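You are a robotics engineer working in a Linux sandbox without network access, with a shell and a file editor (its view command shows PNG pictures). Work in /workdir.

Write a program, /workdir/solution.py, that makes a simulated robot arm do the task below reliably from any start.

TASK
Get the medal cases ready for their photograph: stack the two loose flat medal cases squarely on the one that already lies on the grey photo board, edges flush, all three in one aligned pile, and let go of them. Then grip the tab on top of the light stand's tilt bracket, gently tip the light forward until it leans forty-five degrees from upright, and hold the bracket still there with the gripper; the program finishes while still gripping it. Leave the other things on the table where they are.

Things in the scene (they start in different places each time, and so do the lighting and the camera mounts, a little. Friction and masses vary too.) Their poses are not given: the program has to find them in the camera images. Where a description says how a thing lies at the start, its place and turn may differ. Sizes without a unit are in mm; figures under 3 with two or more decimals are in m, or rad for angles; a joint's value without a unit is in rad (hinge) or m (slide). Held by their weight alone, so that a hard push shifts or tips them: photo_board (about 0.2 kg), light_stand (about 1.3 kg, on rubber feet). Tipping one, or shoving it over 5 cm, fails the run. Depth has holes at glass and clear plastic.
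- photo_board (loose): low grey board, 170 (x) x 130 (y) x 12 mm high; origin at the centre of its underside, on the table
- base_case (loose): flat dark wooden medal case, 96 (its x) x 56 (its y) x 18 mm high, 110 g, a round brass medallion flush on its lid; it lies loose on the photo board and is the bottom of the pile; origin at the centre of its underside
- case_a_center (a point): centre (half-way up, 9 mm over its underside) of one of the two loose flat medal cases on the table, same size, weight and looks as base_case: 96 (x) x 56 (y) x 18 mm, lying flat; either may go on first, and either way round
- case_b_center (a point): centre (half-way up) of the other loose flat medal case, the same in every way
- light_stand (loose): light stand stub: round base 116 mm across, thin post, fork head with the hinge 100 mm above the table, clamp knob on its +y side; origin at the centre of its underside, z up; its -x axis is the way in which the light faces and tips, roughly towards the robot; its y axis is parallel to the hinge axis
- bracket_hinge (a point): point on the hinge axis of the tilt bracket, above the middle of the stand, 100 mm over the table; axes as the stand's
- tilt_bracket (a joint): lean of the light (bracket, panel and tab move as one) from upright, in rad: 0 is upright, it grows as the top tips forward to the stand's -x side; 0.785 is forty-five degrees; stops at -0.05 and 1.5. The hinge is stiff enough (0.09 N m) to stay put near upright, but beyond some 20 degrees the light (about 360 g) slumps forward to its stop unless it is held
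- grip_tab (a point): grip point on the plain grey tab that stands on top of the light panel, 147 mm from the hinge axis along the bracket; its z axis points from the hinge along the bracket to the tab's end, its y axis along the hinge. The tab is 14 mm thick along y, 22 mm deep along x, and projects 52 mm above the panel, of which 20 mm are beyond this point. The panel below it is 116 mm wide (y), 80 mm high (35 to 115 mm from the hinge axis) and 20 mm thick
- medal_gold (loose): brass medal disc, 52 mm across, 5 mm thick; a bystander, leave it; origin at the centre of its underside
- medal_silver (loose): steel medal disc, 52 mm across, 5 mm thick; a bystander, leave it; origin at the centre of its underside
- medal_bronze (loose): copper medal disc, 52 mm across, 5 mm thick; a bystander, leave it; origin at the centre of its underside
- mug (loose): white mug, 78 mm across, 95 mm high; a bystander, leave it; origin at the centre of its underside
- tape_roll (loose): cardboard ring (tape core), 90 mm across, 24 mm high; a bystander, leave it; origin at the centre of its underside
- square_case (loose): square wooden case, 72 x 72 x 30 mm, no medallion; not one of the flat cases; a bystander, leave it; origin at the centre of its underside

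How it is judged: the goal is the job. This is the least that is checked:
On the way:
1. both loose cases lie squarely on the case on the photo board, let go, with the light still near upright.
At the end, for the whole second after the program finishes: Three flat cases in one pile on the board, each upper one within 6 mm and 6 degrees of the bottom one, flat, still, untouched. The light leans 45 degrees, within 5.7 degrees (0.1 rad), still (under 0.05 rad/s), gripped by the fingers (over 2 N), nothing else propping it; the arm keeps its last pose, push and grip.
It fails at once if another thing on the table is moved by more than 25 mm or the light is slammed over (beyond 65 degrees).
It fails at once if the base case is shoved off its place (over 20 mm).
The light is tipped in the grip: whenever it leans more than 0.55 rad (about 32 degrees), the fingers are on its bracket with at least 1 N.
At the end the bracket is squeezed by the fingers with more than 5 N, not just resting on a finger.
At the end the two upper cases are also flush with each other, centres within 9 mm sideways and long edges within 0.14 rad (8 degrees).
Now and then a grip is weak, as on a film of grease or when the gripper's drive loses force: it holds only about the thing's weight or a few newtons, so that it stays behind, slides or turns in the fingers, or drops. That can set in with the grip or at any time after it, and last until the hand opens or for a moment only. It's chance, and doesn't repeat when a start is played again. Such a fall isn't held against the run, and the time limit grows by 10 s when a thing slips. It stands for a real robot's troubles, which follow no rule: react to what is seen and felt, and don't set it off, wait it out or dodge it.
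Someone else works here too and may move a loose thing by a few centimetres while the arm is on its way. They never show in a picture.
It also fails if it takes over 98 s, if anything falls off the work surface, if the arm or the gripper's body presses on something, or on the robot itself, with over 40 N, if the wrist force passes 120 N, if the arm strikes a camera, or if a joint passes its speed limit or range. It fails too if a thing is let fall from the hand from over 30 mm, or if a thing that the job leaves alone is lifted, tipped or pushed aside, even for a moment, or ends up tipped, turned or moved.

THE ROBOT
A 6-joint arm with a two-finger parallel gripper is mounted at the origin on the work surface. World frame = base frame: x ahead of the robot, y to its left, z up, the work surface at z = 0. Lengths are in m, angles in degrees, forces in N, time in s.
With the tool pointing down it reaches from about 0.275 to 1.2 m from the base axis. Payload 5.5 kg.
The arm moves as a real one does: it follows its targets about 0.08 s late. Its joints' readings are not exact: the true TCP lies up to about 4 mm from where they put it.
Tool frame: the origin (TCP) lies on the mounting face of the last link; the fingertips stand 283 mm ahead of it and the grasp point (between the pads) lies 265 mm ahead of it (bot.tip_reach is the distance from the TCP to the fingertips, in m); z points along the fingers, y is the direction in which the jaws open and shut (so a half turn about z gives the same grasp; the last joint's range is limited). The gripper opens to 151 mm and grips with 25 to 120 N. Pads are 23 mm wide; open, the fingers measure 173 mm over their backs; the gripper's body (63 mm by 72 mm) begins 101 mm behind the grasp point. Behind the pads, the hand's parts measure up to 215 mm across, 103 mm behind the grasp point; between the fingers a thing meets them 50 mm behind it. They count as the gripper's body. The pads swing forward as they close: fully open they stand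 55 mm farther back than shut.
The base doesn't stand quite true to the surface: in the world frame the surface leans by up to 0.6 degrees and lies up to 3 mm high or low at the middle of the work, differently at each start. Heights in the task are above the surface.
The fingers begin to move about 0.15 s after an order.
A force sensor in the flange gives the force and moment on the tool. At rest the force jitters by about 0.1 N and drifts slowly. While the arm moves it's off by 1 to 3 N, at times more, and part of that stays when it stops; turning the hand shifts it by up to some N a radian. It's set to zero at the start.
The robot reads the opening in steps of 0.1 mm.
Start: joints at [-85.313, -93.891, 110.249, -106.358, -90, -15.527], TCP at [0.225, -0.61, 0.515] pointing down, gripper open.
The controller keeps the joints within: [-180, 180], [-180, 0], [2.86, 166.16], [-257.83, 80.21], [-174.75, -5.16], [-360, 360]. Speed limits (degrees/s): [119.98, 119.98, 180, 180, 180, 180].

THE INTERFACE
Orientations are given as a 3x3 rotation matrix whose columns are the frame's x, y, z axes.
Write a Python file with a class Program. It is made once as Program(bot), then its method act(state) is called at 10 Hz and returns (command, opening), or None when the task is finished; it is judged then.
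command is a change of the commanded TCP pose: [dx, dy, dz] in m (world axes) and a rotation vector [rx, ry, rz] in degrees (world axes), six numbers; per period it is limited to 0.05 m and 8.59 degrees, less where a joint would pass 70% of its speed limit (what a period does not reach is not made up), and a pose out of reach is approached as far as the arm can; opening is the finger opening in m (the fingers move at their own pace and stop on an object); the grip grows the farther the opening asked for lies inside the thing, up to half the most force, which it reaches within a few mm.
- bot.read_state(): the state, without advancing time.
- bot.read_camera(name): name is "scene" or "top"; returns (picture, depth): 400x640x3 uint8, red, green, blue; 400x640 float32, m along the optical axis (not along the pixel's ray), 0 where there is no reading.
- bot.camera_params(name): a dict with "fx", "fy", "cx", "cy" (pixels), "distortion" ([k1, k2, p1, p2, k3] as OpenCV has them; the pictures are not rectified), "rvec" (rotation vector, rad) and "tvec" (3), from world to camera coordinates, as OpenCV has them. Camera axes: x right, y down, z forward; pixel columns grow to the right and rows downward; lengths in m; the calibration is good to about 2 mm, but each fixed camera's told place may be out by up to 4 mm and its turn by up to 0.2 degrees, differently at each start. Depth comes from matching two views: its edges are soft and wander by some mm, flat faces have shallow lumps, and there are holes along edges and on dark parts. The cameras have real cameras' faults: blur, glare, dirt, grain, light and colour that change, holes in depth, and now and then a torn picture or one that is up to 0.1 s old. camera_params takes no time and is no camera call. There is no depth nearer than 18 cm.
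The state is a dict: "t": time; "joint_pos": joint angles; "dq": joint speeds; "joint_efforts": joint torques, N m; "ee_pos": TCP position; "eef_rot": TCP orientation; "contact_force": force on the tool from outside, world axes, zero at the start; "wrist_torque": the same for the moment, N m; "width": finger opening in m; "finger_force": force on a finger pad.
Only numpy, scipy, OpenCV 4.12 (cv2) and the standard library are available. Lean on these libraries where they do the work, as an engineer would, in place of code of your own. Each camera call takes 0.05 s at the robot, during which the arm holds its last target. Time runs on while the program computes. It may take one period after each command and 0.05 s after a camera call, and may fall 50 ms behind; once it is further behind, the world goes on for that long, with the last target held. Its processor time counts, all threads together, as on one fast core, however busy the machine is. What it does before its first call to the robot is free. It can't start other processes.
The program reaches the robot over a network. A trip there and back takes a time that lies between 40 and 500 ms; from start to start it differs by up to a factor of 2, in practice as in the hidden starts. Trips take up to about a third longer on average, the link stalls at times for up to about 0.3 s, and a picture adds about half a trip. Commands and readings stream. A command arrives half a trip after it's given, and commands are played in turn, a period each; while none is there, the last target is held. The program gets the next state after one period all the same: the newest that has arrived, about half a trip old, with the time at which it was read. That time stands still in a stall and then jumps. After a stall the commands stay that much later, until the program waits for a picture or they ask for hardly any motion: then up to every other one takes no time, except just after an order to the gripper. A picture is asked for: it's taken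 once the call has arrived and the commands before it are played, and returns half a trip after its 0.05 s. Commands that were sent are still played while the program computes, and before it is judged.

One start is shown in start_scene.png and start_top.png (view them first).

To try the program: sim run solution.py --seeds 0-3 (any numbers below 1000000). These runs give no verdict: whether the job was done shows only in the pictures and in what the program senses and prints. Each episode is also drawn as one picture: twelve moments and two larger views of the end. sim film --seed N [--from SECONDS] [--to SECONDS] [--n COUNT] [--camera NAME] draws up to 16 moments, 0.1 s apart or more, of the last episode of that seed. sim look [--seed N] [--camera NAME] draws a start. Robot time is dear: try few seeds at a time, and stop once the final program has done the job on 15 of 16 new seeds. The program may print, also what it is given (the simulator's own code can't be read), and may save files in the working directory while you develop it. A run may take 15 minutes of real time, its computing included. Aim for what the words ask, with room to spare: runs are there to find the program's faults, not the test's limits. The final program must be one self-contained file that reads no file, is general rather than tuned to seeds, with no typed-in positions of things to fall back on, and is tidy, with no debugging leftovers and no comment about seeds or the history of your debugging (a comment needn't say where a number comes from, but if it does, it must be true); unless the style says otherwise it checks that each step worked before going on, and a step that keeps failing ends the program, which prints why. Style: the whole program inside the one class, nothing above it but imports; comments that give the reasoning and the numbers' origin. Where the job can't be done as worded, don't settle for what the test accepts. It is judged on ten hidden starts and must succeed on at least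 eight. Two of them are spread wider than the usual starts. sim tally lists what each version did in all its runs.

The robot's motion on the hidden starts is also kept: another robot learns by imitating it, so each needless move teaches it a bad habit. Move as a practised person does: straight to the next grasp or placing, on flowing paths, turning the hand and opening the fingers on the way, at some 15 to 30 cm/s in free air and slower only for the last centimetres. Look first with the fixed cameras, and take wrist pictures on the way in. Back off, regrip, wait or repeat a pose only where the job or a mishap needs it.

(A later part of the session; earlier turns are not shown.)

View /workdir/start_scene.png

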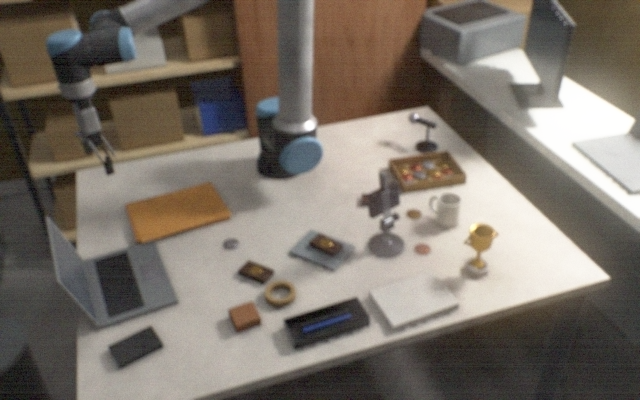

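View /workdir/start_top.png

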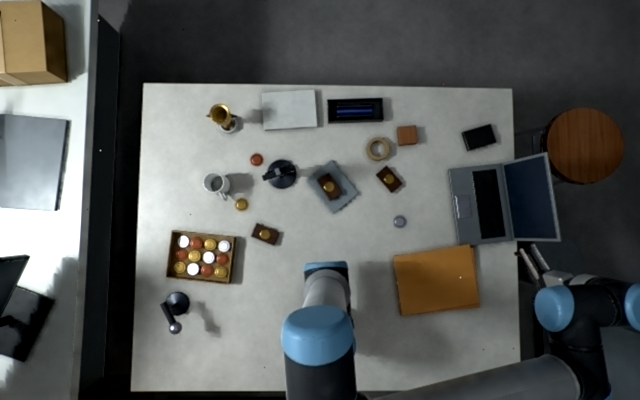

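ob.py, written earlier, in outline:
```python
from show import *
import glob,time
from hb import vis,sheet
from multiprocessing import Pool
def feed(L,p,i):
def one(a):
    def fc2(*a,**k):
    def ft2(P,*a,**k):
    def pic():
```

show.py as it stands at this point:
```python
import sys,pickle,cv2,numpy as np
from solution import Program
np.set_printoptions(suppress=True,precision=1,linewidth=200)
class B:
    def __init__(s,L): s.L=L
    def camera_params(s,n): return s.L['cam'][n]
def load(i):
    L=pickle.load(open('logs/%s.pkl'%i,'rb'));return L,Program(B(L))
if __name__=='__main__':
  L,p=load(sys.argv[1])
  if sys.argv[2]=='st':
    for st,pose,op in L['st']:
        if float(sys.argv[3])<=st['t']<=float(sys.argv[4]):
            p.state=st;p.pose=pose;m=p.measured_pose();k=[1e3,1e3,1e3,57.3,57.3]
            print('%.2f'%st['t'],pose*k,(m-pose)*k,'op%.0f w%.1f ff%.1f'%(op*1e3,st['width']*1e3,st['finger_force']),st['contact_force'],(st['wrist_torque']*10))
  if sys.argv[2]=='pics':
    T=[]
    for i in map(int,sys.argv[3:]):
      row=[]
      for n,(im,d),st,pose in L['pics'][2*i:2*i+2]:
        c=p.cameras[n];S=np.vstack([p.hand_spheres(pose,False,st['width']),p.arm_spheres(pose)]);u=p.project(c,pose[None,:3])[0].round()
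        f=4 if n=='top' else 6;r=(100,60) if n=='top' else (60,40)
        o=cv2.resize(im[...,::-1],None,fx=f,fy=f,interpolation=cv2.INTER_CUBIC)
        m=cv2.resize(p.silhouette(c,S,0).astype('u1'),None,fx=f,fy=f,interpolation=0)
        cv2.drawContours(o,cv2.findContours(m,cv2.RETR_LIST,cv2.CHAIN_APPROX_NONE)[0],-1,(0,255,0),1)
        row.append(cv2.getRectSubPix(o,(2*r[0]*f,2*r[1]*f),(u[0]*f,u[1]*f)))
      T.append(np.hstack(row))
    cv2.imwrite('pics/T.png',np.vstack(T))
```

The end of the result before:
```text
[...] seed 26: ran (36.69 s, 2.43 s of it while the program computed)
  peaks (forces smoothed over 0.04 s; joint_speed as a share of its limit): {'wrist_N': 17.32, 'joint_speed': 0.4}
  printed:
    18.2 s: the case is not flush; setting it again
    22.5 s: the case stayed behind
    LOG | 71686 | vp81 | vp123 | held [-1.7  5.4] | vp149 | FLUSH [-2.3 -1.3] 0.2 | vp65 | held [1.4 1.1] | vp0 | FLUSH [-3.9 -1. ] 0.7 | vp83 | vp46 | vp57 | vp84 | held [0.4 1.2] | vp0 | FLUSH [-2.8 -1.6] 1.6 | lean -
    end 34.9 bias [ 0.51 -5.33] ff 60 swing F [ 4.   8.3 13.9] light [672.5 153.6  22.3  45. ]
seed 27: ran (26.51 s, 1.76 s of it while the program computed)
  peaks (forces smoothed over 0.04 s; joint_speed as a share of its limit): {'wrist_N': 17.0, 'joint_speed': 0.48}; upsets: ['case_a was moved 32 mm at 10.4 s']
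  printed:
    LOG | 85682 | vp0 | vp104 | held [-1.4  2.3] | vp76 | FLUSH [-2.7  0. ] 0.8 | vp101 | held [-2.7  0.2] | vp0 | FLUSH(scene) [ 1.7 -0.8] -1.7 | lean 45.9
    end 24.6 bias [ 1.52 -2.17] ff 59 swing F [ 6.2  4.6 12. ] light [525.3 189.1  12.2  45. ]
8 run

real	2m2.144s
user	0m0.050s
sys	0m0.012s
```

```bash
cd /workdir; cat > r5.py <<'E'
from ob import *
import os
for f in sorted(glob.glob('logs/*.pkl'),key=os.path.getmtime)[-int(sys.argv[1]):]:
    L=pickle.load(open(f,'rb'));S=L['st'];o=[]
    for i in range(12,len(S)-8):
        F=lambda a,b:np.array([s[0]['contact_force'][2] for s in S[i+a:i+b]])
        if S[i-1][2]<.05 and S[i][2]>.06 and S[i][1][2]<.15: o.append('rel@%.1f %.0f'%(S[i][0]['t'],F(-3,6).max()-np.median(F(-12,-4))))
        if S[i-1][2]>.06 and .04<S[i][2]<.049: o.append('grip@%.1f %.0f'%(S[i][0]['t'],F(-3,8).max()-np.median(F(-12,-4))))
    print(f,*o,sep=' | ')
E
python3 r5.py 14
```

```text
logs/71679.pkl | grip@5.0 20 | rel@8.3 1 | grip@12.6 11 | rel@17.3 24
logs/26876.pkl | grip@5.3 9 | rel@9.1 1 | grip@13.0 9 | rel@17.1 2
logs/40727.pkl | grip@5.0 8 | rel@8.9 2 | grip@12.9 10 | rel@17.0 2
logs/89585.pkl | grip@4.9 8 | rel@9.1 1 | grip@12.4 9 | rel@16.1 2
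logs/85136.pkl | grip@4.9 32 | rel@8.1 29 | grip@12.1 14 | rel@16.4 2
logs/25170.pkl | grip@4.9 9 | rel@8.3 1 | grip@11.7 10 | rel@15.3 2
logs/14484.pkl | grip@4.3 9 | rel@7.8 1 | grip@12.3 45 | rel@16.7 2
logs/80946.pkl | grip@4.5 38 | rel@8.2 2 | grip@11.6 21 | rel@15.9 2
logs/74078.pkl | grip@4.5 9 | rel@8.0 2 | grip@12.0 9 | rel@16.6 54
logs/18698.pkl | grip@4.5 8 | rel@8.7 2 | grip@12.6 12 | rel@16.8 61 | grip@23.4 10 | rel@26.5 22
logs/7797.pkl | grip@4.8 9 | rel@9.1 2 | grip@12.6 10 | rel@16.4 2
logs/96929.pkl | grip@4.2 12 | rel@8.0 2 | grip@11.1 15 | rel@14.5 2
logs/85682.pkl | grip@4.5 14 | rel@8.6 4 | grip@13.2 11 | rel@17.8 1
logs/71686.pkl | grip@4.6 11 | rel@8.1 2 | grip@11.7 12 | rel@15.5 2 | grip@21.5 9 | rel@22.5 9 | grip@24.6 10 | rel@27.9 1
```

```bash
cd /workdir; sed -i 's/m=p.measured_pose();k=/m=p.measured_pose();m[3]=pose[3]+p.wrap(m[3]-pose[3]);k=/' show.py; for a in "18698 st 15.9 17.4" "18698 st 23.3 24.3" "18698 st 25.8 27.1" "14484 st 12.2 13.1" "74078 st 15.9 17.2"; do python3 show.py $a | cut -c1-160; echo; done
```

```text
15.93 [ 414.8  -92.9  100.4 -157.8    0. ] [-1.1 13.1 -2.3  0.  -0. ] op48 w52.4 ff66.8 [-0.5  1.4 -1.2] [-0.3  0.   0.2]
16.02 [ 416.1 -109.3  100.9 -157.8    0. ] [-2.5 29.1 -2.8  0.  -0. ] op48 w52.4 ff66.8 [-0.6  2.  -1.3] [1.  0.2 0.2]
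16.12 [ 417.5 -126.3   97.4 -157.8    0. ] [-3.5 41.7  1.4  0.  -0. ] op48 w52.4 ff66.8 [-1.3  1.9 -1.4] [2.1 0.2 0.3]
16.23 [ 418.1 -134.    89.3 -157.8    0. ] [-3.2 39.1 10.9  0.  -0. ] op48 w52.4 ff66.8 [-0.5  2.9 -1. ] [2.2 0.2 0.1]
16.32 [ 418.3 -135.5   83.9 -157.8    0. ] [-1.8 24.7 16.3  0.   0. ] op48 w52.4 ff66.8 [-0.5  2.3 -0.8] [ 0.1 -0.1  0.1]
16.42 [ 418.3 -136.    80.1 -157.8    0. ] [-0.6 10.9 16.8  0.   0. ] op48 w52.4 ff66.8 [ 0.9 -0.5  0.1] [-4.  -0.6  0.1]
16.52 [ 418.3 -136.3   76.2 -157.8    0. ] [-0.2  2.8 12.9 -0.  -0. ] op48 w52.4 ff66.8 [-0.4  0.4 -1.6] [-2.5 -0.2 -0. ]
16.62 [ 418.3 -136.5   72.3 -157.8    0. ] [-0.2  1.  11.3 -0.  -0. ] op48 w52.4 ff66.8 [-0.1  1.9 -1. ] [-0.6  0.2  0.1]
16.73 [ 418.3 -136.5   70.3 -157.8    0. ] [-0.2  0.5  9.2 -0.  -0. ] op48 w52.4 ff66.8 [ 0.2  1.1 -0.8] [-0.5 -0.2  0.3]
16.82 [ 418.3 -136.5   70.3 -157.8    0. ] [-0.1  0.3  5.4 -0.  -0. ] op94 w52.4 ff66.8 [-0.8  1.  -0.4] [-0.3 -0.2  0.1]
16.93 [ 418.3 -136.5   70.3 -157.8    0. ] [ 1.  -0.8  3.3  0.   0.1] op94 w52.5 ff71.3 [-8.   8.2 46.7] [28.2 32.7 -0.4]
17.03 [ 418.3 -136.5   70.3 -157.8    0. ] [ 2.3 -2.   3.2  0.   0.2] op94 w52.5 ff72.7 [-11.1  10.7  60.3] [38.4 43.5 -0.9]
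17.13 [ 418.3 -136.5   70.3 -157.8    0. ] [ 1.9 -1.6  2.4  0.   0.1] op94 w57.6 ff0.0 [-0.6  0.2  0.5] [-0.2  0.2  0.3]
17.23 [ 418.3 -136.5   73.7 -157.8   -0. ] [ 0.1 -0.1 -3.2  0.   0. ] op82 w73.5 ff0.0 [-0.4  1.3 -0.1] [0.2 0.3 0.1]
17.32 [ 418.4 -136.4   83.7 -157.8   -0. ] [ -0.1  -0.1 -13.4   0.    0. ] op82 w86.8 ff0.0 [-0.4  1.2  0.3] [-0.2  0.   0.1]

23.31 [ 418.  -136.4   68.1 -159.5    0. ] [-0.1  0.2 14.7  0.  -0. ] op94 w94.0 ff0.0 [-0.7  0.6 -0.8] [-0.1  0.2 -0. ]
23.41 [ 418.  -136.4   68.1 -159.5    0. ] [-0.1  0.1  8.4 -0.  -0. ] op48 w94.0 ff0.0 [-0.4  0.4  0.5] [-0.3 -0.1 -0. ]
23.51 [ 418.  -136.4   68.1 -159.5    0. ] [-0.1  0.1  3.2 -0.  -0. ] op48 w94.0 ff0.0 [-0.8  1.1  0. ] [-0.2  0.1  0.3]
23.61 [ 418.  -136.4   68.1 -159.5    0. ] [-0.1  0.1  0.3 -0.  -0. ] op48 w94.0 ff0.0 [ 0.   1.1 -0.5] [-0.3  0.   0.1]
23.71 [ 418.  -136.4   68.1 -159.5    0. ] [-0.1  0.1 -0.1  0.  -0. ] op48 w90.2 ff0.0 [-0.2  1.  -0. ] [-0.4 -0.3  0.1]
23.82 [ 418.  -136.4   68.1 -159.5    0. ] [-0.  0. -0.  0. -0.] op48 w73.0 ff0.0 [-0.2  1.  -0.2] [-0.3 -0.2  0.1]
23.92 [ 418.  -136.4   68.1 -159.5    0. ] [ 0. -0.  0.  0.  0.] op48 w57.1 ff0.4 [-0.1  0.1  0.5] [-4.6 -0.8  0.3]
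24.01 [ 417.9 -133.6   69.  -159.5    0. ] [ 0.7 -3.2 -0.2 -0.   0. ] op48 w53.3 ff62.6 [-1.5  2.1 10.5] [4.8 4.8 0.1]
24.11 [ 417.5 -125.6   71.4 -159.5    0. ] [  1.1 -11.3  -2.7  -0.    0. ] op48 w53.2 ff63.3 [1.3 0.7 3.1] [-2.4 -4.4  0.3]
24.21 [ 416.8 -112.    75.6 -159.4    0. ] [  1.4 -24.   -7.   -0.1   0. ] op48 w55.5 ff14.6 [-0.5  1.2 -1.7] [-0.8  0.6  0.1]
24.30 [ 416.   -94.5   81.  -159.1    0. ] [  1.8 -38.3 -11.8  -0.4  -0. ] op48 w55.8 ff3.2 [-0.5 -1.  -0.5] [-3.2 -0.3 -0. ]

25.81 [ 419.2 -129.9   95.7 -157.8    0. ] [-3.  44.7 -0.5  0.  -0. ] op48 w52.9 ff64.3 [-0.8  2.8 -0.9] [1.3 0.  0. ]
25.91 [ 419.6 -135.8   87.9 -157.8    0. ] [-2.1 34.8 10.8  0.   0. ] op48 w52.9 ff64.3 [ 0.1  2.9 -1. ] [ 0.9 -0.1  0.1]
26.00 [ 419.6 -136.9   83.3 -157.8    0. ] [-1.  19.4 15.4  0.   0. ] op48 w52.9 ff64.3 [-1.   0.9 -0.9] [-1.8 -0.3  0. ]
26.10 [ 419.7 -137.4   79.6 -157.8    0. ] [-0.2  7.  14.6 -0.   0. ] op48 w52.9 ff64.3 [-0.2 -0.5  0.1] [-3.  -0.5  0.2]
26.20 [ 419.7 -137.6   75.9 -157.8    0. ] [-0.2  2.  11.4 -0.  -0. ] op48 w52.9 ff64.3 [ 0.   0.9 -1.4] [-1.7 -0.   0.2]
26.31 [ 419.7 -137.8   72.2 -157.8    0. ] [-0.2  0.8 10.1 -0.  -0. ] op48 w52.9 ff64.3 [ 0.   0.9 -1.2] [-0.5  0.1  0.2]
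26.40 [ 419.7 -137.8   70.3 -157.8    0. ] [-0.1  0.5  8.5 -0.  -0. ] op48 w52.9 ff64.3 [-0.2  1.5 -0.6] [-0.3 -0.1  0.2]
26.51 [ 419.7 -137.8   70.3 -157.8    0. ] [-0.1  0.2  4.5  0.  -0. ] op94 w52.9 ff64.3 [-0.7  0.8 -1.1] [-0.2 -0.1 -0. ]
26.60 [ 419.7 -137.8   70.3 -157.8    0. ] [-0.1  0.2  1.5 -0.  -0. ] op94 w52.9 ff64.3 [ 0.3  1.9 -1. ] [-0.3  0.1  0.1]
26.70 [ 419.7 -137.8   70.3 -157.8    0. ] [ 0.6 -0.5  1.   0.   0. ] op94 w53.0 ff66.4 [-4.1  4.5 21.4] [16.6 17.3 -0.3]
26.80 [ 419.7 -137.8   70.3 -157.8    0. ] [ 0.4 -0.3  0.5  0.   0. ] op94 w58.0 ff0.0 [-0.6  1.1 -0.1] [0.5 0.3 0.1]
26.90 [ 419.7 -137.8   73.7 -157.8   -0. ] [ 0.  -0.  -3.4  0.   0. ] op82 w73.9 ff0.0 [-0.5  1.   0.5] [-0.   0.1 -0.1]
27.01 [ 419.8 -137.7   83.7 -157.8   -0. ] [ -0.1  -0.1 -13.4   0.    0. ] op82 w91.3 ff0.0 [-0.6  1.2  0.5] [-0.1  0.1  0. ]
27.10 [ 420.4 -136.8  100.3 -157.8   -0. ] [ -0.8  -0.9 -29.2  -0.    0. ] op82 w94.0 ff0.0 [-0.2  0.6 -0.4] [-0.1  0.   0.2]

12.29 [543.   99.8  20.2  18.5   0. ] [-0.1  0.   8.6  0.   0. ] op48 w72.0 ff0.0 [-2.1 -2.6  0.3] [ 0.8 -1.  -1.1]
12.39 [543.   99.8  20.2  18.5   0. ] [ 2.  -0.9  5.  -0.  -0.2] op48 w72.1 ff23.2 [ -9.3 -10.9  45. ] [-43.3  20.9  -3.9]
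12.49 [543.   99.8  20.2  18.5   0. ] [ 0.5 -0.1  0.9 -0.  -0. ] op48 w72.0 ff0.0 [-3.4 -3.2 -0.8] [ 1.4  0.3 -1. ]
12.59 [543.   99.8  20.2  18.5   0. ] [-0.1  0.  -0.   0.   0. ] op48 w68.3 ff0.0 [-2.2 -3.5 -0. ] [ 1.  -0.9 -0.9]
12.69 [543.   99.8  23.7  18.5   0. ] [ 0.3 -0.  -3.2  0.  -0. ] op48 w53.6 ff59.5 [-5.8 -3.2 27.8] [ 3.1 15.9 -0.8]
12.78 [543.   99.8  33.8  18.5   0. ] [  0.8  -0.1 -13.    0.   -0.1] op48 w53.3 ff63.3 [-3.  -3.3  9.4] [ 3.   2.2 -0.8]
12.88 [542.   99.7  50.2  18.4   0. ] [  1.4   0.1 -29.2   0.   -0. ] op48 w53.3 ff63.2 [-2.5 -3.4 -2.1] [ 1.1 -0.6 -1.1]
12.99 [535.1  98.9  63.1  18.2   0. ] [  7.5   0.9 -38.1   0.3   0. ] op48 w53.3 ff63.2 [-2.7 -3.5 -2.7] [ 1.3 -0.5 -0.8]
13.09 [519.   96.6  71.9  17.2   0. ] [ 23.3   3.2 -36.4   1.3   0.1] op48 w53.3 ff63.2 [-2.1 -3.5 -2. ] [ 1.1 -1.  -0.9]

16.00 [469.1 -67.9  90.  -29.5   0. ] [-37.3  -0.3  29.8  -0.   -0. ] op48 w52.8 ff67.6 [-4.   4.6 -0.3] [-0.5 -0.9  1.8]
16.10 [470.  -67.9  84.1 -29.5   0. ] [-17.5  -0.3  26.7   0.   -0. ] op48 w52.8 ff67.6 [-1.6  3.2  0.2] [-0.4 -3.   1.8]
16.19 [470.2 -67.9  80.3 -29.5   0. ] [-6.3 -0.1 19.9  0.   0. ] op48 w52.8 ff67.6 [-1.4  5.2 -1.1] [-0.4 -3.6  1.9]
16.30 [470.4 -67.9  76.6 -29.5   0. ] [-1.7  0.1 12.6  0.   0. ] op48 w52.8 ff67.6 [-2.6  4.6 -2.4] [-0.2 -1.1  1.8]
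16.40 [470.5 -67.9  72.9 -29.5   0. ] [-0.8  0.2 10.4  0.   0. ] op48 w52.8 ff67.6 [-3.6  4.  -1.3] [-0.  -0.5  1.9]
16.50 [470.5 -67.9  71.1 -29.5   0. ] [-0.4  0.1  8.5  0.   0. ] op48 w52.8 ff67.6 [-3.   4.4 -1.1] [-0.3 -0.2  1.8]
16.60 [470.5 -67.9  71.1 -29.5   0. ] [-0.2  0.1  4.8 -0.   0. ] op94 w52.8 ff67.6 [-3.4  4.8 -0.9] [-0.3 -0.2  1.7]
16.70 [470.5 -67.9  71.1 -29.5   0. ] [ 1.2 -0.8  3.1  0.  -0.2] op94 w52.8 ff71.9 [-10.8   8.9  43.2] [11.5 34.6  1.4]
16.80 [470.5 -67.9  71.1 -29.5   0. ] [ 2.5 -1.5  3.   0.  -0.3] op94 w52.8 ff72.8 [-12.4  10.   53.3] [14.6 41.9  1.7]
16.89 [470.5 -67.9  71.1 -29.5   0. ] [ 2.3 -1.4  2.5  0.  -0.3] op94 w56.6 ff0.0 [-1.9  3.6  2.1] [-2.  -2.5  1.9]
17.00 [470.5 -67.9  74.5 -29.5   0. ] [ 0.1 -0.  -3.2  0.  -0. ] op82 w73.8 ff0.0 [-3.2  4.9  0.1] [-0.2  0.1  1.8]
17.10 [470.6 -67.9  84.4 -29.5   0. ] [ -0.1  -0.  -13.3  -0.   -0. ] op82 w89.7 ff0.0 [-3.   4.5  0.6] [-0.4 -0.2  1.7]
17.20 [471.1 -67.7 101.  -29.5   0. ] [ -0.7  -0.1 -29.2  -0.   -0. ] op82 w94.0 ff0.0 [-3.1  4.2 -0.4] [-0.2  0.1  1.7]
```

```bash
cd /workdir; cat > r6.py <<'E'
from ob import *
import os
for f in sorted(glob.glob('logs/*.pkl'),key=os.path.getmtime)[-14:]:
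    L=pickle.load(open(f,'rb'));S=L['st'];i=0
    while i<len(S):
        if .04<S[i][2]<.049:
            j=i
            while S[j][2]<.05: j+=1
            w=np.array([s[0]['width']*1e3 for s in S[i:j]]);ff=np.array([s[0]['finger_force'] for s in S[i:j]]);k=np.argmax(ff>15)
            Fz=np.array([s[0]['contact_force'][2] for s in S]);b=np.median(Fz[i-8:i-3])
            print(f[5:-4],'%.1f'%S[i][0]['t'],'w',w[k:k+5],w[-1].round(1),'ffmin %.0f end %.0f'%(ff[k+1:].min(),ff[-1]),'Fz',Fz[i+k-1:i+k+3]-b,'rel %.0f'%(Fz[j-3:j+6].max()-b),'z',(S[i][1][:3]*1e3).round());i=j
        i+=1
E
python3 r6.py
```

```text
71679 5.0 w [53.1 53.  52.9 52.9 52.9] 52.9 ffmin 63 end 63 Fz [-0.4 19.4  8.8 -2.2] rel -0 z [ 487. -353.   21.]
71679 12.6 w [53.  53.  52.9 52.9 54.9] 52.3 ffmin 22 end 66 Fz [-0.2 10.4 10.3 -2.8] rel 22 z [359. 290.  19.]
26876 5.3 w [53.3 53.3 53.3 53.3 53.3] 53.3 ffmin 63 end 63 Fz [-0.4  8.6  8.7 -2.3] rel 0 z [ 533. -283.   23.]
26876 13.0 w [53.4 53.4 53.3 53.3 53.3] 53.3 ffmin 63 end 63 Fz [-0.5  6.3  8.3  1. ] rel -0 z [522. 267.  20.]
40727 5.0 w [53.4 53.4 53.4 53.4 53.4] 53.4 ffmin 63 end 63 Fz [ 5.7  7.5  7.6 -2.3] rel 0 z [ 495. -395.   18.]
40727 12.9 w [53.4 53.4 53.4 53.4 53.4] 53.4 ffmin 62 end 63 Fz [ 0.4  9.7  9.8 -1.2] rel 1 z [449. 125.  20.]
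89585 4.9 w [53.3 53.3 53.2 53.2 53.2] 53.2 ffmin 63 end 63 Fz [-0.7  8.4  8.4 -2.4] rel -0 z [ 480. -219.   19.]
89585 12.4 w [53.3 53.3 53.3 53.3 53.3] 53.3 ffmin 62 end 63 Fz [-0.5  8.7  9.3  9.2] rel -0 z [486. 304.  22.]
85136 4.9 w [53.9 53.2 53.1 53.1 53.1] 52.7 ffmin 11 end 67 Fz [ 1.  32.3 10.2 -0.7] rel 29 z [ 433. -323.   24.]
85136 12.1 w [53.3 53.3 53.2 53.2 53.2] 53.2 ffmin 63 end 63 Fz [-0.7 13.7  8.6 -3. ] rel -0 z [529. 157.  20.]
25170 4.9 w [53.3 53.3 53.3 53.3 53.3] 53.3 ffmin 63 end 63 Fz [-0.2  8.4  8.6 -2.4] rel -0 z [ 519. -236.   22.]
25170 11.7 w [53.3 53.3 53.2 53.2 53.2] 53.2 ffmin 63 end 63 Fz [ 0.1  9.3  9.9 -1.2] rel 1 z [430. 140.  22.]
14484 4.3 w [53.3 53.3 53.3 53.3 53.3] 53.3 ffmin 63 end 63 Fz [-0.4  9.2  9.  -2.8] rel 0 z [ 412. -298.   17.]
14484 12.3 w [72.1 72.  68.3 53.6 53.3] 53.3 ffmin 0 end 63 Fz [ 0.1 44.8 -1.1 -0.2] rel 1 z [543. 100.  20.]
80946 4.5 w [54.  53.2 53.2 53.1 53.1] 53.1 ffmin 62 end 63 Fz [-0.7 37.1 11.5 11.5] rel -0 z [ 490. -311.   21.]
80946 11.6 w [53.2 53.1 53.  53.  53. ] 53.0 ffmin 62 end 63 Fz [-0.5 21.   7.7 -1.6] rel -0 z [431. 283.  21.]
74078 4.5 w [53.6 53.6 53.4 53.4 53.4] 53.4 ffmin 63 end 63 Fz [-0.5  8.8  8.7 -2.8] rel -0 z [ 372. -225.   21.]
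74078 12.0 w [53.4 53.4 53.4 53.4 53.4] 52.8 ffmin 8 end 68 Fz [-1.1  8.3  8.   8. ] rel 52 z [555. 125.  20.]
18698 4.5 w [53.3 53.3 53.2 53.2 53.2] 53.2 ffmin 63 end 63 Fz [ 4.4  8.3  8.2 -2.6] rel 0 z [ 599. -275.   21.]
18698 12.6 w [53.4 53.4 53.2 53.2 53.2] 52.4 ffmin 9 end 67 Fz [ 0.4 11.8 11.9 -2.7] rel 60 z [382. 174.  19.]
18698 23.4 w [53.3 53.2 55.5 55.8 52.9] 52.9 ffmin 3 end 64 Fz [ 0.1 10.1  2.7 -2.1] rel 21 z [ 418. -136.   68.]
7797 4.8 w [53.2 53.2 53.2 53.2 53.2] 53.2 ffmin 63 end 63 Fz [ 7.4  8.6  8.4 -2.6] rel -0 z [ 596. -319.   18.]
7797 12.6 w [53.2 53.2 53.2 53.2 53.2] 53.2 ffmin 63 end 63 Fz [ 0.   8.1  9.7 -1.8] rel 0 z [496. 283.  23.]
96929 4.2 w [54.8 54.8 54.6 54.6 54.6] 54.6 ffmin 59 end 61 Fz [-0.  12.  11.8 -2.3] rel 0 z [ 459. -210.   20.]
96929 11.1 w [53.4 53.4 53.3 53.3 53.3] 53.3 ffmin 63 end 63 Fz [-0.8 13.5  8.  -2.7] rel -0 z [406. 146.  20.]
85682 4.5 w [53.3 53.2 53.2 53.2 53.2] 53.2 ffmin 63 end 63 Fz [-0.1 14.3 10.1  9.8] rel 3 z [ 542. -361.   20.]
85682 13.2 w [53.6 53.6 53.6 53.4 53.4] 53.4 ffmin 62 end 63 Fz [ 0.8 11.1 11.  11. ] rel 0 z [404. 363.  21.]
71686 4.6 w [53.3 53.3 53.2 53.2 53.2] 53.2 ffmin 62 end 63 Fz [ 5.2 10.5 10.5 -1.8] rel 0 z [ 506. -333.   19.]
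71686 11.7 w [53.2 53.2 53.2 53.  53. ] 53.0 ffmin 62 end 63 Fz [ 0.8 11.9 11.9 11.4] rel 1 z [421. 153.  19.]
71686 21.5 w [53.2 53.2 55.4 55.8] 55.8 ffmin 3 end 3 Fz [ 6.9  8.4  8.5 -2.3] rel 8 z [ 564. -108.   67.]
71686 24.6 w [53.2 53.2 53.1 53.1 53.1] 53.1 ffmin 63 end 63 Fz [ 5.4  8.9  8.9 -2.4] rel 0 z [ 564. -107.   67.]
```

```bash
cd /workdir && cat -n solution.py | sed -n 1,520p
```

```bash
cd /workdir && cat -n solution.py | sed -n 521,1100p
```

```bash
cd /workdir && cat dbg_tail.py ed.py; ls
```

```text
     1	import itertools
     2	from types import SimpleNamespace
     3	
     4	import cv2
     5	import numpy as np
     6	from scipy.ndimage import gaussian_filter1d
     7	from scipy.optimize import least_squares
     8	from scipy.spatial import cKDTree
     9	from scipy.spatial.transform import Rotation
    10	from scipy.special import ndtr
    11	
    12	
    13	class Program:
    14	    """Stacks the medal cases, then tips the light to 45 degrees and holds it.
    15	
    16	    Things are measured in the frame of the top camera (the "map") by fitting drawn models to
    17	    the colour pictures; depth only finds them, as its edges wander by some mm. The scene camera
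    18	    is registered to the map on the cases. The arm is registered to it by looking at a case in
    19	    the hand, because camera and arm together may be off by more than the 6 mm allowed.
    20	
    21	    Units are m, rad, N and s. A hand pose is (x, y, z, yaw, pitch) of the grasp point, a case
    22	    pose (x, y, z, yaw) of the middle of its lid, and the light's pose (x, y, yaw, lean).
    23	    """
    24	
    25	    class Failure(Exception):
    26	        """A step that cannot be done; it ends the program."""
    27	
    28	    PERIOD = 0.1
    29	
    30	    # Sizes from the task.
    31	    CASE_HALF = (0.048, 0.028)
    32	    CASE_WIDTH, CASE_HEIGHT, BOARD_HEIGHT = 0.056, 0.018, 0.012
    33	    HINGE_HEIGHT, TAB_RADIUS, TAB_WIDTH = 0.100, 0.147, 0.014
    34	    LEAN_GOAL = np.radians(45)
    35	    GRASP_REACH, TIP_BEYOND_GRASP = 0.265, 0.018
    36	    # Pads on 80 mm links fall back 54 mm at full opening; the task says 55 mm.
    37	    FINGER_LINK = 0.080
    38	
    39	    # Measured in the pictures: the medallion's radius, each camera's blur, and how far the
    40	    # bright table bleeds over the outline of a dark thing (both in pixels).
    41	    MEDALLION_RADIUS = 0.019
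    42	    BLUR = {"top": 0.8, "scene": 1.6}
    43	    BLEED = {"top": 0.4, "scene": 0.9}
    44	    # Error left on a fitted lid, as a share of the medallion's contrast. True cases left up to
    45	    # 0.2 in the top pictures and 0.42 in the scene pictures.
    46	    MISFIT = {"top": 0.33, "scene": 0.5}
    47	    # Colours are compared as warmth, greenness and a weakened brightness, so that shadows on
    48	    # the grey table and board count for little.
    49	    COLOUR_AXES = np.array([[1, 0, -1], [-0.5, 1, -0.5], [0.13, 0.13, 0.13]], np.float32)
    50	
    51	    # Nearly 20 mm to spare on either side of a case or the tab; less where the light is close.
    52	    SPARE_OPENINGS = (0.038, 0.026, 0.016)
    53	    TAB_OPENING = 0.050
    54	    # Table height (3 mm) and arm (4 mm) are uncertain; this still leaves 11 mm of pad on a case.
    55	    TIP_CLEARANCE = 0.007
    56	    # The hand grips the tab leaning away from the robot, so that it ends nearly upright. Were
    57	    # it in line with the bracket, the wrist would end too close to the arm's base.
    58	    HAND_TO_BRACKET = np.radians(35)
    59	    # A sound grip reads about 60 N and a weak one about 5 N.
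    60	    FIRM_GRIP = 15.0
    61	
    62	    SPEED, ACCELERATION, TURN_SPEED = 0.28, 0.7, np.radians(80)
    63	    TRIES = 4
    64	
    65	    def __init__(self, bot):
    66	        self.bot = bot
    67	        self.cameras = {name: self.make_camera(name) for name in self.BLUR}
    68	        self.state = None
    69	        self.pose = None                    # commanded hand pose
    70	        self.opening = self.CASE_WIDTH + self.SPARE_OPENINGS[0]  # commanded opening
    71	        self.by_ends = False                # grip the next case by its ends, not its sides
    72	        self.table = None                   # z = table . (x, y, 1)
    73	        self.clutter = np.empty((0, 4))     # spheres on the tall bystanders
    74	        self.pile, self.loose = [], []      # case poses; the pile from the bottom up
    75	        self.pile_checked = True
    76	        self.resets = 0                     # times that a case was found not flush
    77	        self.surveyed = False               # nothing has moved since all the cases were seen
    78	        self.light = None
    79	        self.backdrop = None                # first scene picture, with the cases' places in it
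    80	        # Arm frame minus map in x and y, with its covariance (about 4 mm at first).
    81	        self.bias, self.bias_cov = np.zeros(2), np.eye(2) * 0.004 ** 2
    82	        self.script = self.job()
    83	
    84	    def act(self, state):
    85	        self.state = state
    86	        try:
    87	            return next(self.script, None)
    88	        except self.Failure as failure:
    89	            print(f"Stopped at {state['t']:.1f} s: {failure}")
    90	            return None
    91	
    92	    # ------------------------------------------------------------------ the job
    93	
    94	    def job(self):
    95	        self.pose = self.measured_pose()
    96	        self.first_survey()
    97	        for _ in range(3 + 2 * self.TRIES):
    98	            if self.loose:
    99	                yield from self.stack_one()
   100	            elif (yield from self.reach_tab()):
   101	                break
   102	        else:
   103	            raise self.Failure("the cases could not be set in a flush pile")
   104	        for _ in range(self.TRIES):
   105	            if (yield from self.grip_tab()):
   106	                break
   107	            self.report("the tab is not between the fingers")
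   108	            yield from self.release(self.TAB_OPENING)
   109	            yield from self.follow(self.rounded([self.pose, self.above_tab()]))
   110	            self.update_light(self.look())
   111	        else:
   112	            raise self.Failure("the tab could not be gripped")
   113	        yield from self.tip_light()
   114	
   115	    def report(self, event):
   116	        print(f"{self.state['t']:.1f} s: {event}")
   117	
   118	    # ------------------------------------------------------------------ the cases
   119	
   120	    def stack_one(self):
   121	        """Moves the next loose case to the pile. After a mishap it only updates what lies where."""
   122	        case = self.loose[0]
   123	        # Right after a survey from nearby there is nothing new to see on the way.
   124	        if not (self.surveyed and np.hypot(*(case[:2] - self.pose[:2])) < 0.25):
   125	            goal = self.grasp_pose(case)
   126	            self.opening = min(self.opening, self.opening_at(goal))
   127	            yield from self.go_to_viewpoint(goal, [self.case_points(case)] + self.unchecked_points())
   128	            views = self.look()
   129	            if not (yield from self.check_pile(views)):
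   130	                return
   131	            case = self.find_case(views, case)[0]
   132	            if case is None:
   133	                yield from self.recover("the case is not where it was")
   134	                return
   135	        self.loose[0], self.surveyed = case, False
   136	        trouble = yield from self.pick(case)
   137	        if not trouble:
   138	            trouble = yield from self.place(self.loose.pop(0))
   139	        if trouble:
   140	            yield from self.recover(trouble)
   141	
   142	    def pick(self, case):
   143	        """Grips a case where it lies; returns what went wrong, if anything."""
   144	        goal = self.grasp_pose(case)
   145	        self.opening = self.opening_at(goal)
   146	        if not (yield from self.follow(self.route(goal), end_speed=0.06, stop=self.force_guard(12))):
   147	            return "the fingers ran into something"
   148	        if not (yield from self.grip(self.grip_width())):
   149	            return "the case is not squarely between the fingers"
   150	        return None
   151	
   152	    def place(self, case):
   153	        """Carries the case just gripped at `case` to the pile; returns what went wrong, if anything."""
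   154	        grasp = self.pose.copy()
   155	        # The pads swing forward as they squeeze, so the case hangs 0.7 mm lower once it is lifted.
   156	        hang = grasp[2] - case[2] + 0.0007
   157	        goal = self.grasp_pose(self.pile[-1] + [0, 0, self.CASE_HEIGHT, 0])
   158	        yield from self.go_to_viewpoint(goal, [self.case_points(self.pile[-1])], carrying=True)
   159	        views = None if self.case_lost() else self.look()
   160	        if not self.case_lost():
   161	            self.update_pile(views)
   162	            # Aiming at the mean of the cases below keeps the top one flush with both.
   163	            target = np.mean(self.pile, axis=0)
   164	            target[2] = self.pile[-1][2] + self.CASE_HEIGHT
   165	            goal = self.grasp_pose(target)
   166	            offset = self.held_offset(views["scene"], case, grasp, hang, goal[3])
   167	            # The height of contact is known to about 1 mm, and the arm is stiff (some 20 N a mm):
   168	            # letting go 1.5 mm short of it is gentler than feeling for the pile through the delay.
   169	            goal[:3] = *(target[:2] - offset), target[2] + hang + 0.0015
   170	            bump = self.force_guard(10)
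   171	            arrived = yield from self.follow(self.route(goal, carrying=True), end_speed=0.04,
   172	                                             stop=lambda: self.case_lost() or bump())
   173	            # A case that hangs low or askew touches early. Higher up, letting go would be a drop.
   174	            if not arrived and not self.case_lost() and np.linalg.norm((self.pose - goal)[:3]) > 0.02:
   175	                yield from self.follow(self.route(grasp + [0, 0, 0.002, 0, 0], carrying=True), end_speed=0.04)
   176	                return "the case met something on its way and was put back"
   177	        if self.case_lost():
   178	            if np.hypot(*(self.measured_pose() - grasp)[:2]) > 0.02:
   179	                return "the case fell from the fingers"
   180	            self.report("the case stayed behind")
   181	            self.loose.insert(0, case)
   182	            yield from self.release(self.opening_at(grasp))
   183	            return None
   184	        yield from self.release(self.opening_at(goal))
   185	        self.pile.append(target)
   186	        self.pile_checked, self.by_ends = False, False
   187	        return None
   188	
   189	    def case_lost(self):
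   190	        """The fingers have closed to their order, which is 8 mm inside the case, on nothing."""
   191	        return self.state["width"] < self.grip_width() - 0.006 and self.state["finger_force"] < 1
   192	
   193	    def held_offset(self, view, case, grasp, hang, final_yaw):
   194	        """Map position of the held case minus the hand's position, once the hand has its final yaw."""
   195	        then, now, final = (self.rotation(yaw)[:2, 0] for yaw in (grasp[3], self.pose[3], final_yaw))
   196	        # The jaws centre the case between them; along them it stays as it was picked. So the
   197	        # offset is linear in the arm's bias, and seeing it is a Kalman update of that bias.
   198	        slope = np.outer(now, then) - np.eye(2)
   199	        expected = now * (then @ (case[:2] - grasp[:2])) + slope @ self.bias
   200	        seen = self.fit_held(view, np.r_[self.pose[:2] + expected, self.pose[2] - hang])
   201	        offset = expected
   202	        if seen is not None:
   203	            # Against the top camera's view of the case once placed, this measurement scattered by
   204	            # 1.6 mm along the line of sight and 1 mm across it, and read 0.9 mm to the left.
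   205	            sight = self.rotation(np.arctan2(*(view.camera.centre[:2] - seen)[::-1]))[:2, :2]
   206	            surprise = seen + sight @ [0, 0.0009] - self.pose[:2] - expected
   207	            noise = sight @ np.diag([0.0016, 0.001]) ** 2 @ sight.T
   208	            # The bias itself changes by a mm or two from one side of the table to the other.
   209	            doubt = slope @ self.bias_cov @ slope.T + np.eye(2) * 0.002 ** 2
   210	            weight = np.linalg.inv(doubt + noise)
   211	            across = np.array([-now[1], now[0]])
   212	            if surprise @ weight @ surprise < 3.5 ** 2:
   213	                offset = expected + doubt @ weight @ surprise
   214	                gain = self.bias_cov @ slope.T @ weight
   215	                self.bias = self.bias + gain @ surprise
   216	                self.bias_cov = self.bias_cov - gain @ slope @ self.bias_cov
   217	            elif (surprise @ across) ** 2 < 2.5 ** 2 * (across @ (doubt + noise) @ across):
   218	                offset = expected + surprise  # it has slid along the pads
   219	        return offset + (final - now) * (now @ (offset + self.bias))
   220	
   221	    def recover(self, trouble):
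   222	        """Clears the top camera's view of the cases and finds them all again."""
   223	        self.report(f"{trouble}; looking again")
   224	        yield from self.release(self.opening_at(self.pose))
   225	        places = self.loose + [self.pile[0]]
   226	        needs = [self.case_points(place, 0.02) for place in places]
   227	        if len(self.pile + self.loose) < 3:
   228	            # A fallen case lies near the stretch that the hand covered during the delay.
   229	            needs.append(self.case_points(np.r_[self.measured_pose()[:2], self.pile[0][2:]], 0.06))
   230	        for _ in range(self.TRIES):
   231	            yield from self.step_aside(np.r_[self.pose[:4], 0], needs, cameras=("top",))
   232	            view = self.look()["top"]
   233	            if self.sort_cases(view):
   234	                self.by_ends = bool(self.loose) and self.sides_blocked(view, self.loose[0])
   235	                self.surveyed = True
   236	                return
   237	            needs.append(self.case_points(np.r_[self.pose[:2], self.pile[0][2:]], 0.04))
   238	        raise self.Failure(f"{trouble}, and the three cases are not all to be seen")
   239	
   240	    def sides_blocked(self, view, case):
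   241	        """Is there less room for the fingers at a case's sides than at its ends?"""
   242	        local = (view.points[view.valid] - case[:3]) @ self.rotation(case[3])
   243	        rises = []
   244	        for axis in (1, 0):
   245	            # Depth edges are soft over some 7 mm; the fingers need about 20 mm beyond that.
   246	            zones = [(np.abs(local[:, 1 - axis]) < 0.016)
   247	                     & (np.abs(sign * local[:, axis] - self.CASE_HALF[axis] - 0.017) < 0.01) for sign in (1, -1)]
   248	            rises.append(max(np.percentile(local[zone, 2], 75) if zone.any() else 0 for zone in zones))
   249	        return rises[0] > max(self.TIP_CLEARANCE - self.CASE_HEIGHT, rises[1] + 0.003)
   250	
   251	    def unchecked_points(self):
   252	        return [] if self.pile_checked else [self.case_points(self.pile[-1])]
   253	
   254	    def check_pile(self, views):
< truncated lines 255-264 >
...e.insert(0, seen)
   265	            self.pile_checked, self.surveyed, self.resets = True, True, self.resets + 1
   266	            return False
   267	        elif camera != "scene" or not self.is_flush(seen, rough=True):
   268	            # The scene camera is too coarse to justify a regrip, and a case that is far off
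   269	            # may have tipped from the pile: the top camera has to decide.
   270	            yield from self.recover("the pile does not look flush")
   271	            return False
   272	        self.pile_checked = True
   273	        return True
   274	
   275	    def is_flush(self, case, rough=False):
   276	        """Well within the 6 mm and 6 degrees allowed, or just within after two resets. A rough view
   277	        (the scene camera's, which misjudges a pile's turn by up to 7 degrees) only shows mishaps."""
   278	        offset, turn = (0.005, 9) if rough else (0.005, 5) if self.resets >= 2 else (0.0038, 4.5)
   279	        return (np.hypot(*(case - self.pile[0])[:2]) < offset
   280	                and abs(self.wrap(case[3] - self.pile[0][3])) < np.radians(turn))
   281	
   282	    def update_pile(self, views):
   283	        """Follows the pile if someone has moved it. Only the top camera can be trusted with a
   284	        change of a few mm, which is then the top case's alone."""
   285	        seen, camera = self.find_case(views, self.pile[-1], below=self.pile[:-1], carrying=True)
   286	        if seen is None:
   287	            return
   288	        change = seen - self.pile[-1]
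   289	        if np.hypot(*change[:2]) > 0.009:
   290	            self.report("the pile has been moved")
   291	            self.pile = [case + change for case in self.pile]
   292	        elif camera == "top" and np.hypot(*change[:2]) > 0.002:
   293	            self.pile[-1][:2] = seen[:2]
   294	
   295	    # ------------------------------------------------------------------ the light
   296	
   297	    def above_tab(self):
   298	        """60 mm above the grip, the fingertips clear the tab's end by some 20 mm."""
   299	        return self.tab_pose(self.light[3]) + [0, 0, 0.06, 0, 0]
   300	
   301	    def reach_tab(self):
   302	        """Goes to just above the tab. False if the look taken there shows a fault in the pile."""
   303	        self.opening = min(self.opening, self.CASE_WIDTH + self.SPARE_OPENINGS[1])
   304	        yield from self.go_to_viewpoint(self.above_tab(), self.unchecked_points(), opening=self.TAB_OPENING)
   305	        views = self.look()
   306	        if not (yield from self.check_pile(views)):
   307	            return False
   308	        self.update_light(views)
   309	        return True
   310	
   311	    def update_light(self, views):
   312	        """The first fit had the best view, so it stands unless the light has clearly been moved."""
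   313	        seen = self.fit_light(views, self.light)
   314	        if (np.abs(seen - self.light) > [0.007, 0.005, 0.12, 0.08]).any():
   315	            self.report("the light has been moved")
   316	            self.light = self.fit_light(views, seen)
   317	
   318	    def grip_tab(self):
   319	        path = self.rounded([*self.route(self.above_tab()), self.tab_pose(self.light[3])])
   320	        if not (yield from self.follow(path, end_speed=0.06, stop=self.force_guard(8))):
   321	            return False
   322	        return (yield from self.grip(self.TAB_WIDTH))
   323	
   324	    def tip_light(self):
   325	        """Tips the light, and trusts the hand's turn unless the pictures show that the tab has slid."""
   326	        upright = self.light[3]
   327	        for _ in range(self.TRIES):
   328	            if not (yield from self.swing(upright)):
   329	                self.report("the grip on the tab is weak; gripping again")
   330	                yield from self.release(self.TAB_WIDTH + 0.014)
   331	                if not (yield from self.grip(self.TAB_WIDTH)):
   332	                    raise self.Failure("the tab could not be gripped again")
   333	                continue
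   334	            seen = self.fit_light(self.look(track=False), self.light, lean_only=True)[3]
   335	            if abs(seen - self.LEAN_GOAL) > np.radians(7):
   336	                self.report("the tab has slid in the fingers")
   337	                self.light[3] = seen
   338	            elif self.state["finger_force"] > self.FIRM_GRIP:
   339	                return
   340	        raise self.Failure("the light could not be held at 45 degrees")
   341	
   342	    def swing(self, upright):
   343	        """Turns the hand about the hinge to the goal. While the grip is weak it heads back instead,
   344	        since the fingers may only open where the hinge holds the light; false if it gets there."""
   345	        shift = self.pose - self.tab_pose(self.light[3])
   346	        axes = self.rotation(self.light[2])
   347	        rate, steady = 0.0, 0
   348	        while steady < 5:
   349	            if self.state["width"] < self.TAB_WIDTH - 0.006:
   350	                raise self.Failure("the tab has slipped from the fingers")
   351	            firm = self.state["finger_force"] > self.FIRM_GRIP
   352	            left = (self.LEAN_GOAL if firm else upright) - self.light[3]
   353	            # 0.4 rad/s moves the tab at 6 cm/s; it speeds up and slows down over half a second.
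   354	            wanted = np.sign(left) * min(0.4, np.sqrt(1.2 * abs(left)), abs(left) / self.PERIOD)
   355	            rate += np.clip(wanted - rate, -0.08, 0.08)
   356	            self.light[3] += rate * self.PERIOD
   357	            steady = steady + 1 if abs(left) < 0.002 else 0
   358	            # The hinge's place is only known to a few mm, so the hand yields to the stand's push.
   359	            # The dead band is the sensor's drift; 0.02 mm per N is stable at 20 N a mm with the delay.
   360	            push = (self.state["contact_force"] - self.rest_force) @ axes
   361	            push -= np.clip(push, (-2.5, -1.5, -2.5), (2.5, 1.5, 2.5))
   362	            shift[:3] += axes @ np.clip(2e-5 * push, -0.0005, 0.0005)
   363	            yield self.command(self.tab_pose(self.light[3]) + shift)
   364	        return abs(self.light[3] - self.LEAN_GOAL) < 0.01
   365	
   366	    # ------------------------------------------------------------------ the hand
   367	
   368	    def grip(self, width):
   369	        """Closes on a thing of this width; true once it is squeezed firmly at about that width."""
   370	        self.rest_force = self.state["contact_force"].copy()
   371	        for _ in range(self.TRIES):
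   372	            self.opening = width - 0.008  # far enough inside for the full 60 N
   373	            weak = 0
   374	            for _ in range(25):
   375	                yield self.command(self.pose)
   376	                # The pads give by about 3 mm under the full force.
   377	                fits = -0.005 < self.state["width"] - width < 0.002
   378	                if fits and self.state["finger_force"] > self.FIRM_GRIP:
   379	                    return True
   380	                weak += fits
   381	                if weak > 3 or self.state["width"] < width - 0.006:
   382	                    break
   383	            if weak <= 3:
   384	                return False
   385	            self.report("the grip is weak; gripping again")
   386	            yield from self.release(width + 0.014)
   387	        return False
   388	
   389	    def release(self, opening):
   390	        """Opens the fingers, and waits until they are clear of what they held."""
   391	        clear = min(self.state["width"] + 0.008, opening - 0.002)
   392	        self.opening = opening
   393	        for _ in range(20):
   394	            if self.state["width"] > clear:
   395	                return
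   396	            yield self.command(self.pose)
   397	        raise self.Failure("the fingers do not open")
   398	
   399	    def grip_width(self):
   400	        return 2 * self.CASE_HALF[0] if self.by_ends else self.CASE_WIDTH
   401	
   402	    def opening_at(self, pose):
   403	        """The widest opening for a case that leaves 15 mm between the hand and the tall things."""
   404	        obstacles = self.obstacles()
   405	        for spare in self.SPARE_OPENINGS:
   406	            if self.shaft_clearance(obstacles, pose, self.grip_width() + spare) > 0.015:
   407	                break
   408	        return self.grip_width() + spare
   409	
   410	    def pad_retreat(self, opening):
   411	        return self.FINGER_LINK - np.sqrt(self.FINGER_LINK ** 2 - (opening / 2) ** 2)
   412	
   413	    def nearest_yaw(self, yaw):
   414	        """The one of two equal grasps that turns the hand least, well inside the last joint's range."""
   415	        yaw = self.pose[3] + self.wrap(yaw - self.pose[3])
   416	        return yaw - np.pi * np.sign(yaw) if abs(yaw) > np.radians(265) else yaw
   417	
   418	    def grasp_pose(self, case):
   419	        z = (case[2] - self.CASE_HEIGHT + self.TIP_CLEARANCE + self.TIP_BEYOND_GRASP
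   420	             - self.pad_retreat(self.grip_width()))
   421	        return np.array([*(case[:2] + self.bias), z, self.nearest_yaw(case[3] + self.by_ends * np.pi / 2), 0])
   422	
   423	    def tab_pose(self, lean):
   424	        x, y, yaw, _ = self.light
   425	        point = self.rotation(yaw, -lean) @ [0, 0, self.TAB_RADIUS]
   426	        point += [x + self.bias[0], y + self.bias[1], self.floor(self.light) + self.HINGE_HEIGHT]
   427	        hand_yaw = self.nearest_yaw(yaw)
   428	        return np.r_[point, hand_yaw, (self.HAND_TO_BRACKET - lean) * np.cos(hand_yaw - yaw)]
   429	
   430	    # ------------------------------------------------------------------ motion
   431	
   432	    @staticmethod
   433	    def wrap(angle):
   434	        """An angle between things that are the same after a half turn."""
   435	        return (angle + np.pi / 2) % np.pi - np.pi / 2
   436	
   437	    @staticmethod
   438	    def rotation(yaw, pitch=0.0):
   439	        c, s, cp, sp = np.cos(yaw), np.sin(yaw), np.cos(pitch), np.sin(pitch)
   440	        return np.array([[c * cp, -s, c * sp], [s * cp, c, s * sp], [-sp, 0, cp]])
   441	
   442	    def floor(self, place):
   443	        return self.table @ [place[0], place[1], 1]
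   444	
   445	    def measured_pose(self):
   446	        turn = self.state["eef_rot"]
   447	        yaw = np.arctan2(turn[0, 1], -turn[1, 1])
   448	        return np.r_[self.state["ee_pos"] + self.GRASP_REACH * turn[:, 2], yaw, -np.arcsin(turn[2, 0])]
   449	
   450	    def command(self, pose):
   451	        """The change of the TCP that takes the commanded hand pose to this one."""
   452	        old, new = self.rotation(*self.pose[3:]), self.rotation(*pose[3:])
   453	        step = pose[:3] - self.pose[:3] + self.GRASP_REACH * (new - old)[:, 2]
   454	        self.pose = np.array(pose)
   455	        return np.r_[step, Rotation.from_matrix(new @ old.T).as_rotvec(degrees=True)], self.opening
   456	
   457	    def force_guard(self, limit):
   458	        rest = self.state["contact_force"].copy()
   459	        return lambda: np.linalg.norm(self.state["contact_force"] - rest) > limit
   460	
   461	    def distances(self, path):
   462	        """Distance along a path, with turning counted by the time that it takes."""
   463	        step = np.diff(path, axis=0) * np.r_[1, 1, 1, [self.SPEED / self.TURN_SPEED] * 2]
   464	        return np.r_[0, np.cumsum(np.linalg.norm(step, axis=1) + 1e-9)]
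   465	
   466	    @staticmethod
   467	    def sample(path, knots, at):
   468	        return np.column_stack([np.interp(at, knots, column) for column in np.transpose(path)])
   469	
   470	    def rounded(self, corners):
   471	        """Poses 2 mm apart along a polyline whose corners are rounded over some 12 mm."""
   472	        knots = self.distances(corners)
   473	        path = self.sample(corners, knots, np.linspace(0, knots[-1], int(knots[-1] / 0.002) + 3))
   474	        padded = np.pad(path, ((25, 25), (0, 0)), "reflect", reflect_type="odd")
   475	        return gaussian_filter1d(padded, 6, axis=0)[25:-25]
   476	
   477	    def follow(self, path, end_speed=None, stop=None, opening=None):
   478	        """Moves along a path from rest to rest; false if `stop` came true on the way. The fingers
   479	        go to `opening` once they are above the pile."""
   480	        knots = self.distances(path)
   481	        if knots[-1] < 0.0005:
   482	            return True
   483	        tangent = np.gradient(path[:, :3], knots, axis=0)
   484	        bend = np.linalg.norm(np.gradient(tangent, knots, axis=0), axis=1)
   485	        limit = np.minimum(self.SPEED ** 2, 1.5 * self.ACCELERATION / (bend + 1e-6))
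   486	        if end_speed:
   487	            # The last 15 mm are slow, so that the force guard can still act despite the delay.
   488	            limit = np.where(knots[-1] - knots < 0.015, np.minimum(limit, end_speed ** 2), limit)
   489	        limit[[0, -1]] = 0
   490	        ramp = 2 * self.ACCELERATION * knots
   491	        limit = np.minimum.accumulate(limit - ramp) + ramp
   492	        limit = np.minimum.accumulate((limit + ramp)[::-1])[::-1] - ramp
   493	        speed = np.sqrt(np.maximum(limit, 1e-8))
   494	        times = np.r_[0, np.cumsum(2 * np.diff(knots) / (speed[1:] + speed[:-1]))]
   495	        ticks = np.linspace(0, times[-1], int(times[-1] / self.PERIOD) + 2)[1:]
   496	        for pose in self.sample(path, times, ticks):
   497	            if stop and stop():
   498	                return False
   499	            if opening and self.pose[2] > self.pile[-1][2] + 0.06:
   500	                self.opening = opening
   501	            yield self.command(pose)
   502	        return True
   503	
   504	    def curve(self, goal, bulge, arch):
   505	        """Straight up, across on a Bezier curve while turning, and straight down to the goal."""
   506	        span = goal[:2] - self.pose[:2]
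   507	        length = np.hypot(*span)
   508	        # Below 62 mm a held case could touch the flat bystanders, which are up to 30 mm high.
   509	        # 55 mm over the highest lid it passes the pile with some 35 mm to spare.
   510	        low, cruise = 0.062, max(case[2] for case in self.pile + self.loose) + 0.055
   511	        first, last = self.pose.copy(), goal.copy()
   512	        last[2] = max(goal[2], min(cruise, max(goal[2] + 0.025, low)))
   513	        if length > 0.02:
   514	            at_lid = any(np.hypot(*(case[:2] - first[:2])) < 0.05 and first[2] < case[2] + 0.03
   515	                         for case in self.pile + self.loose)
   516	            first[2] = max(first[2] + 0.03 * at_lid, low)
   517	        else:
   518	            last[2] = min(last[2], max(first[2], goal[2]))
   519	        height = max(first[2], last[2], min(cruise, last[2] + 0.3 * length)) + arch
   520	        side = np.array([-span[1], span[0]]) / (length + 1e-9) * bulge
```

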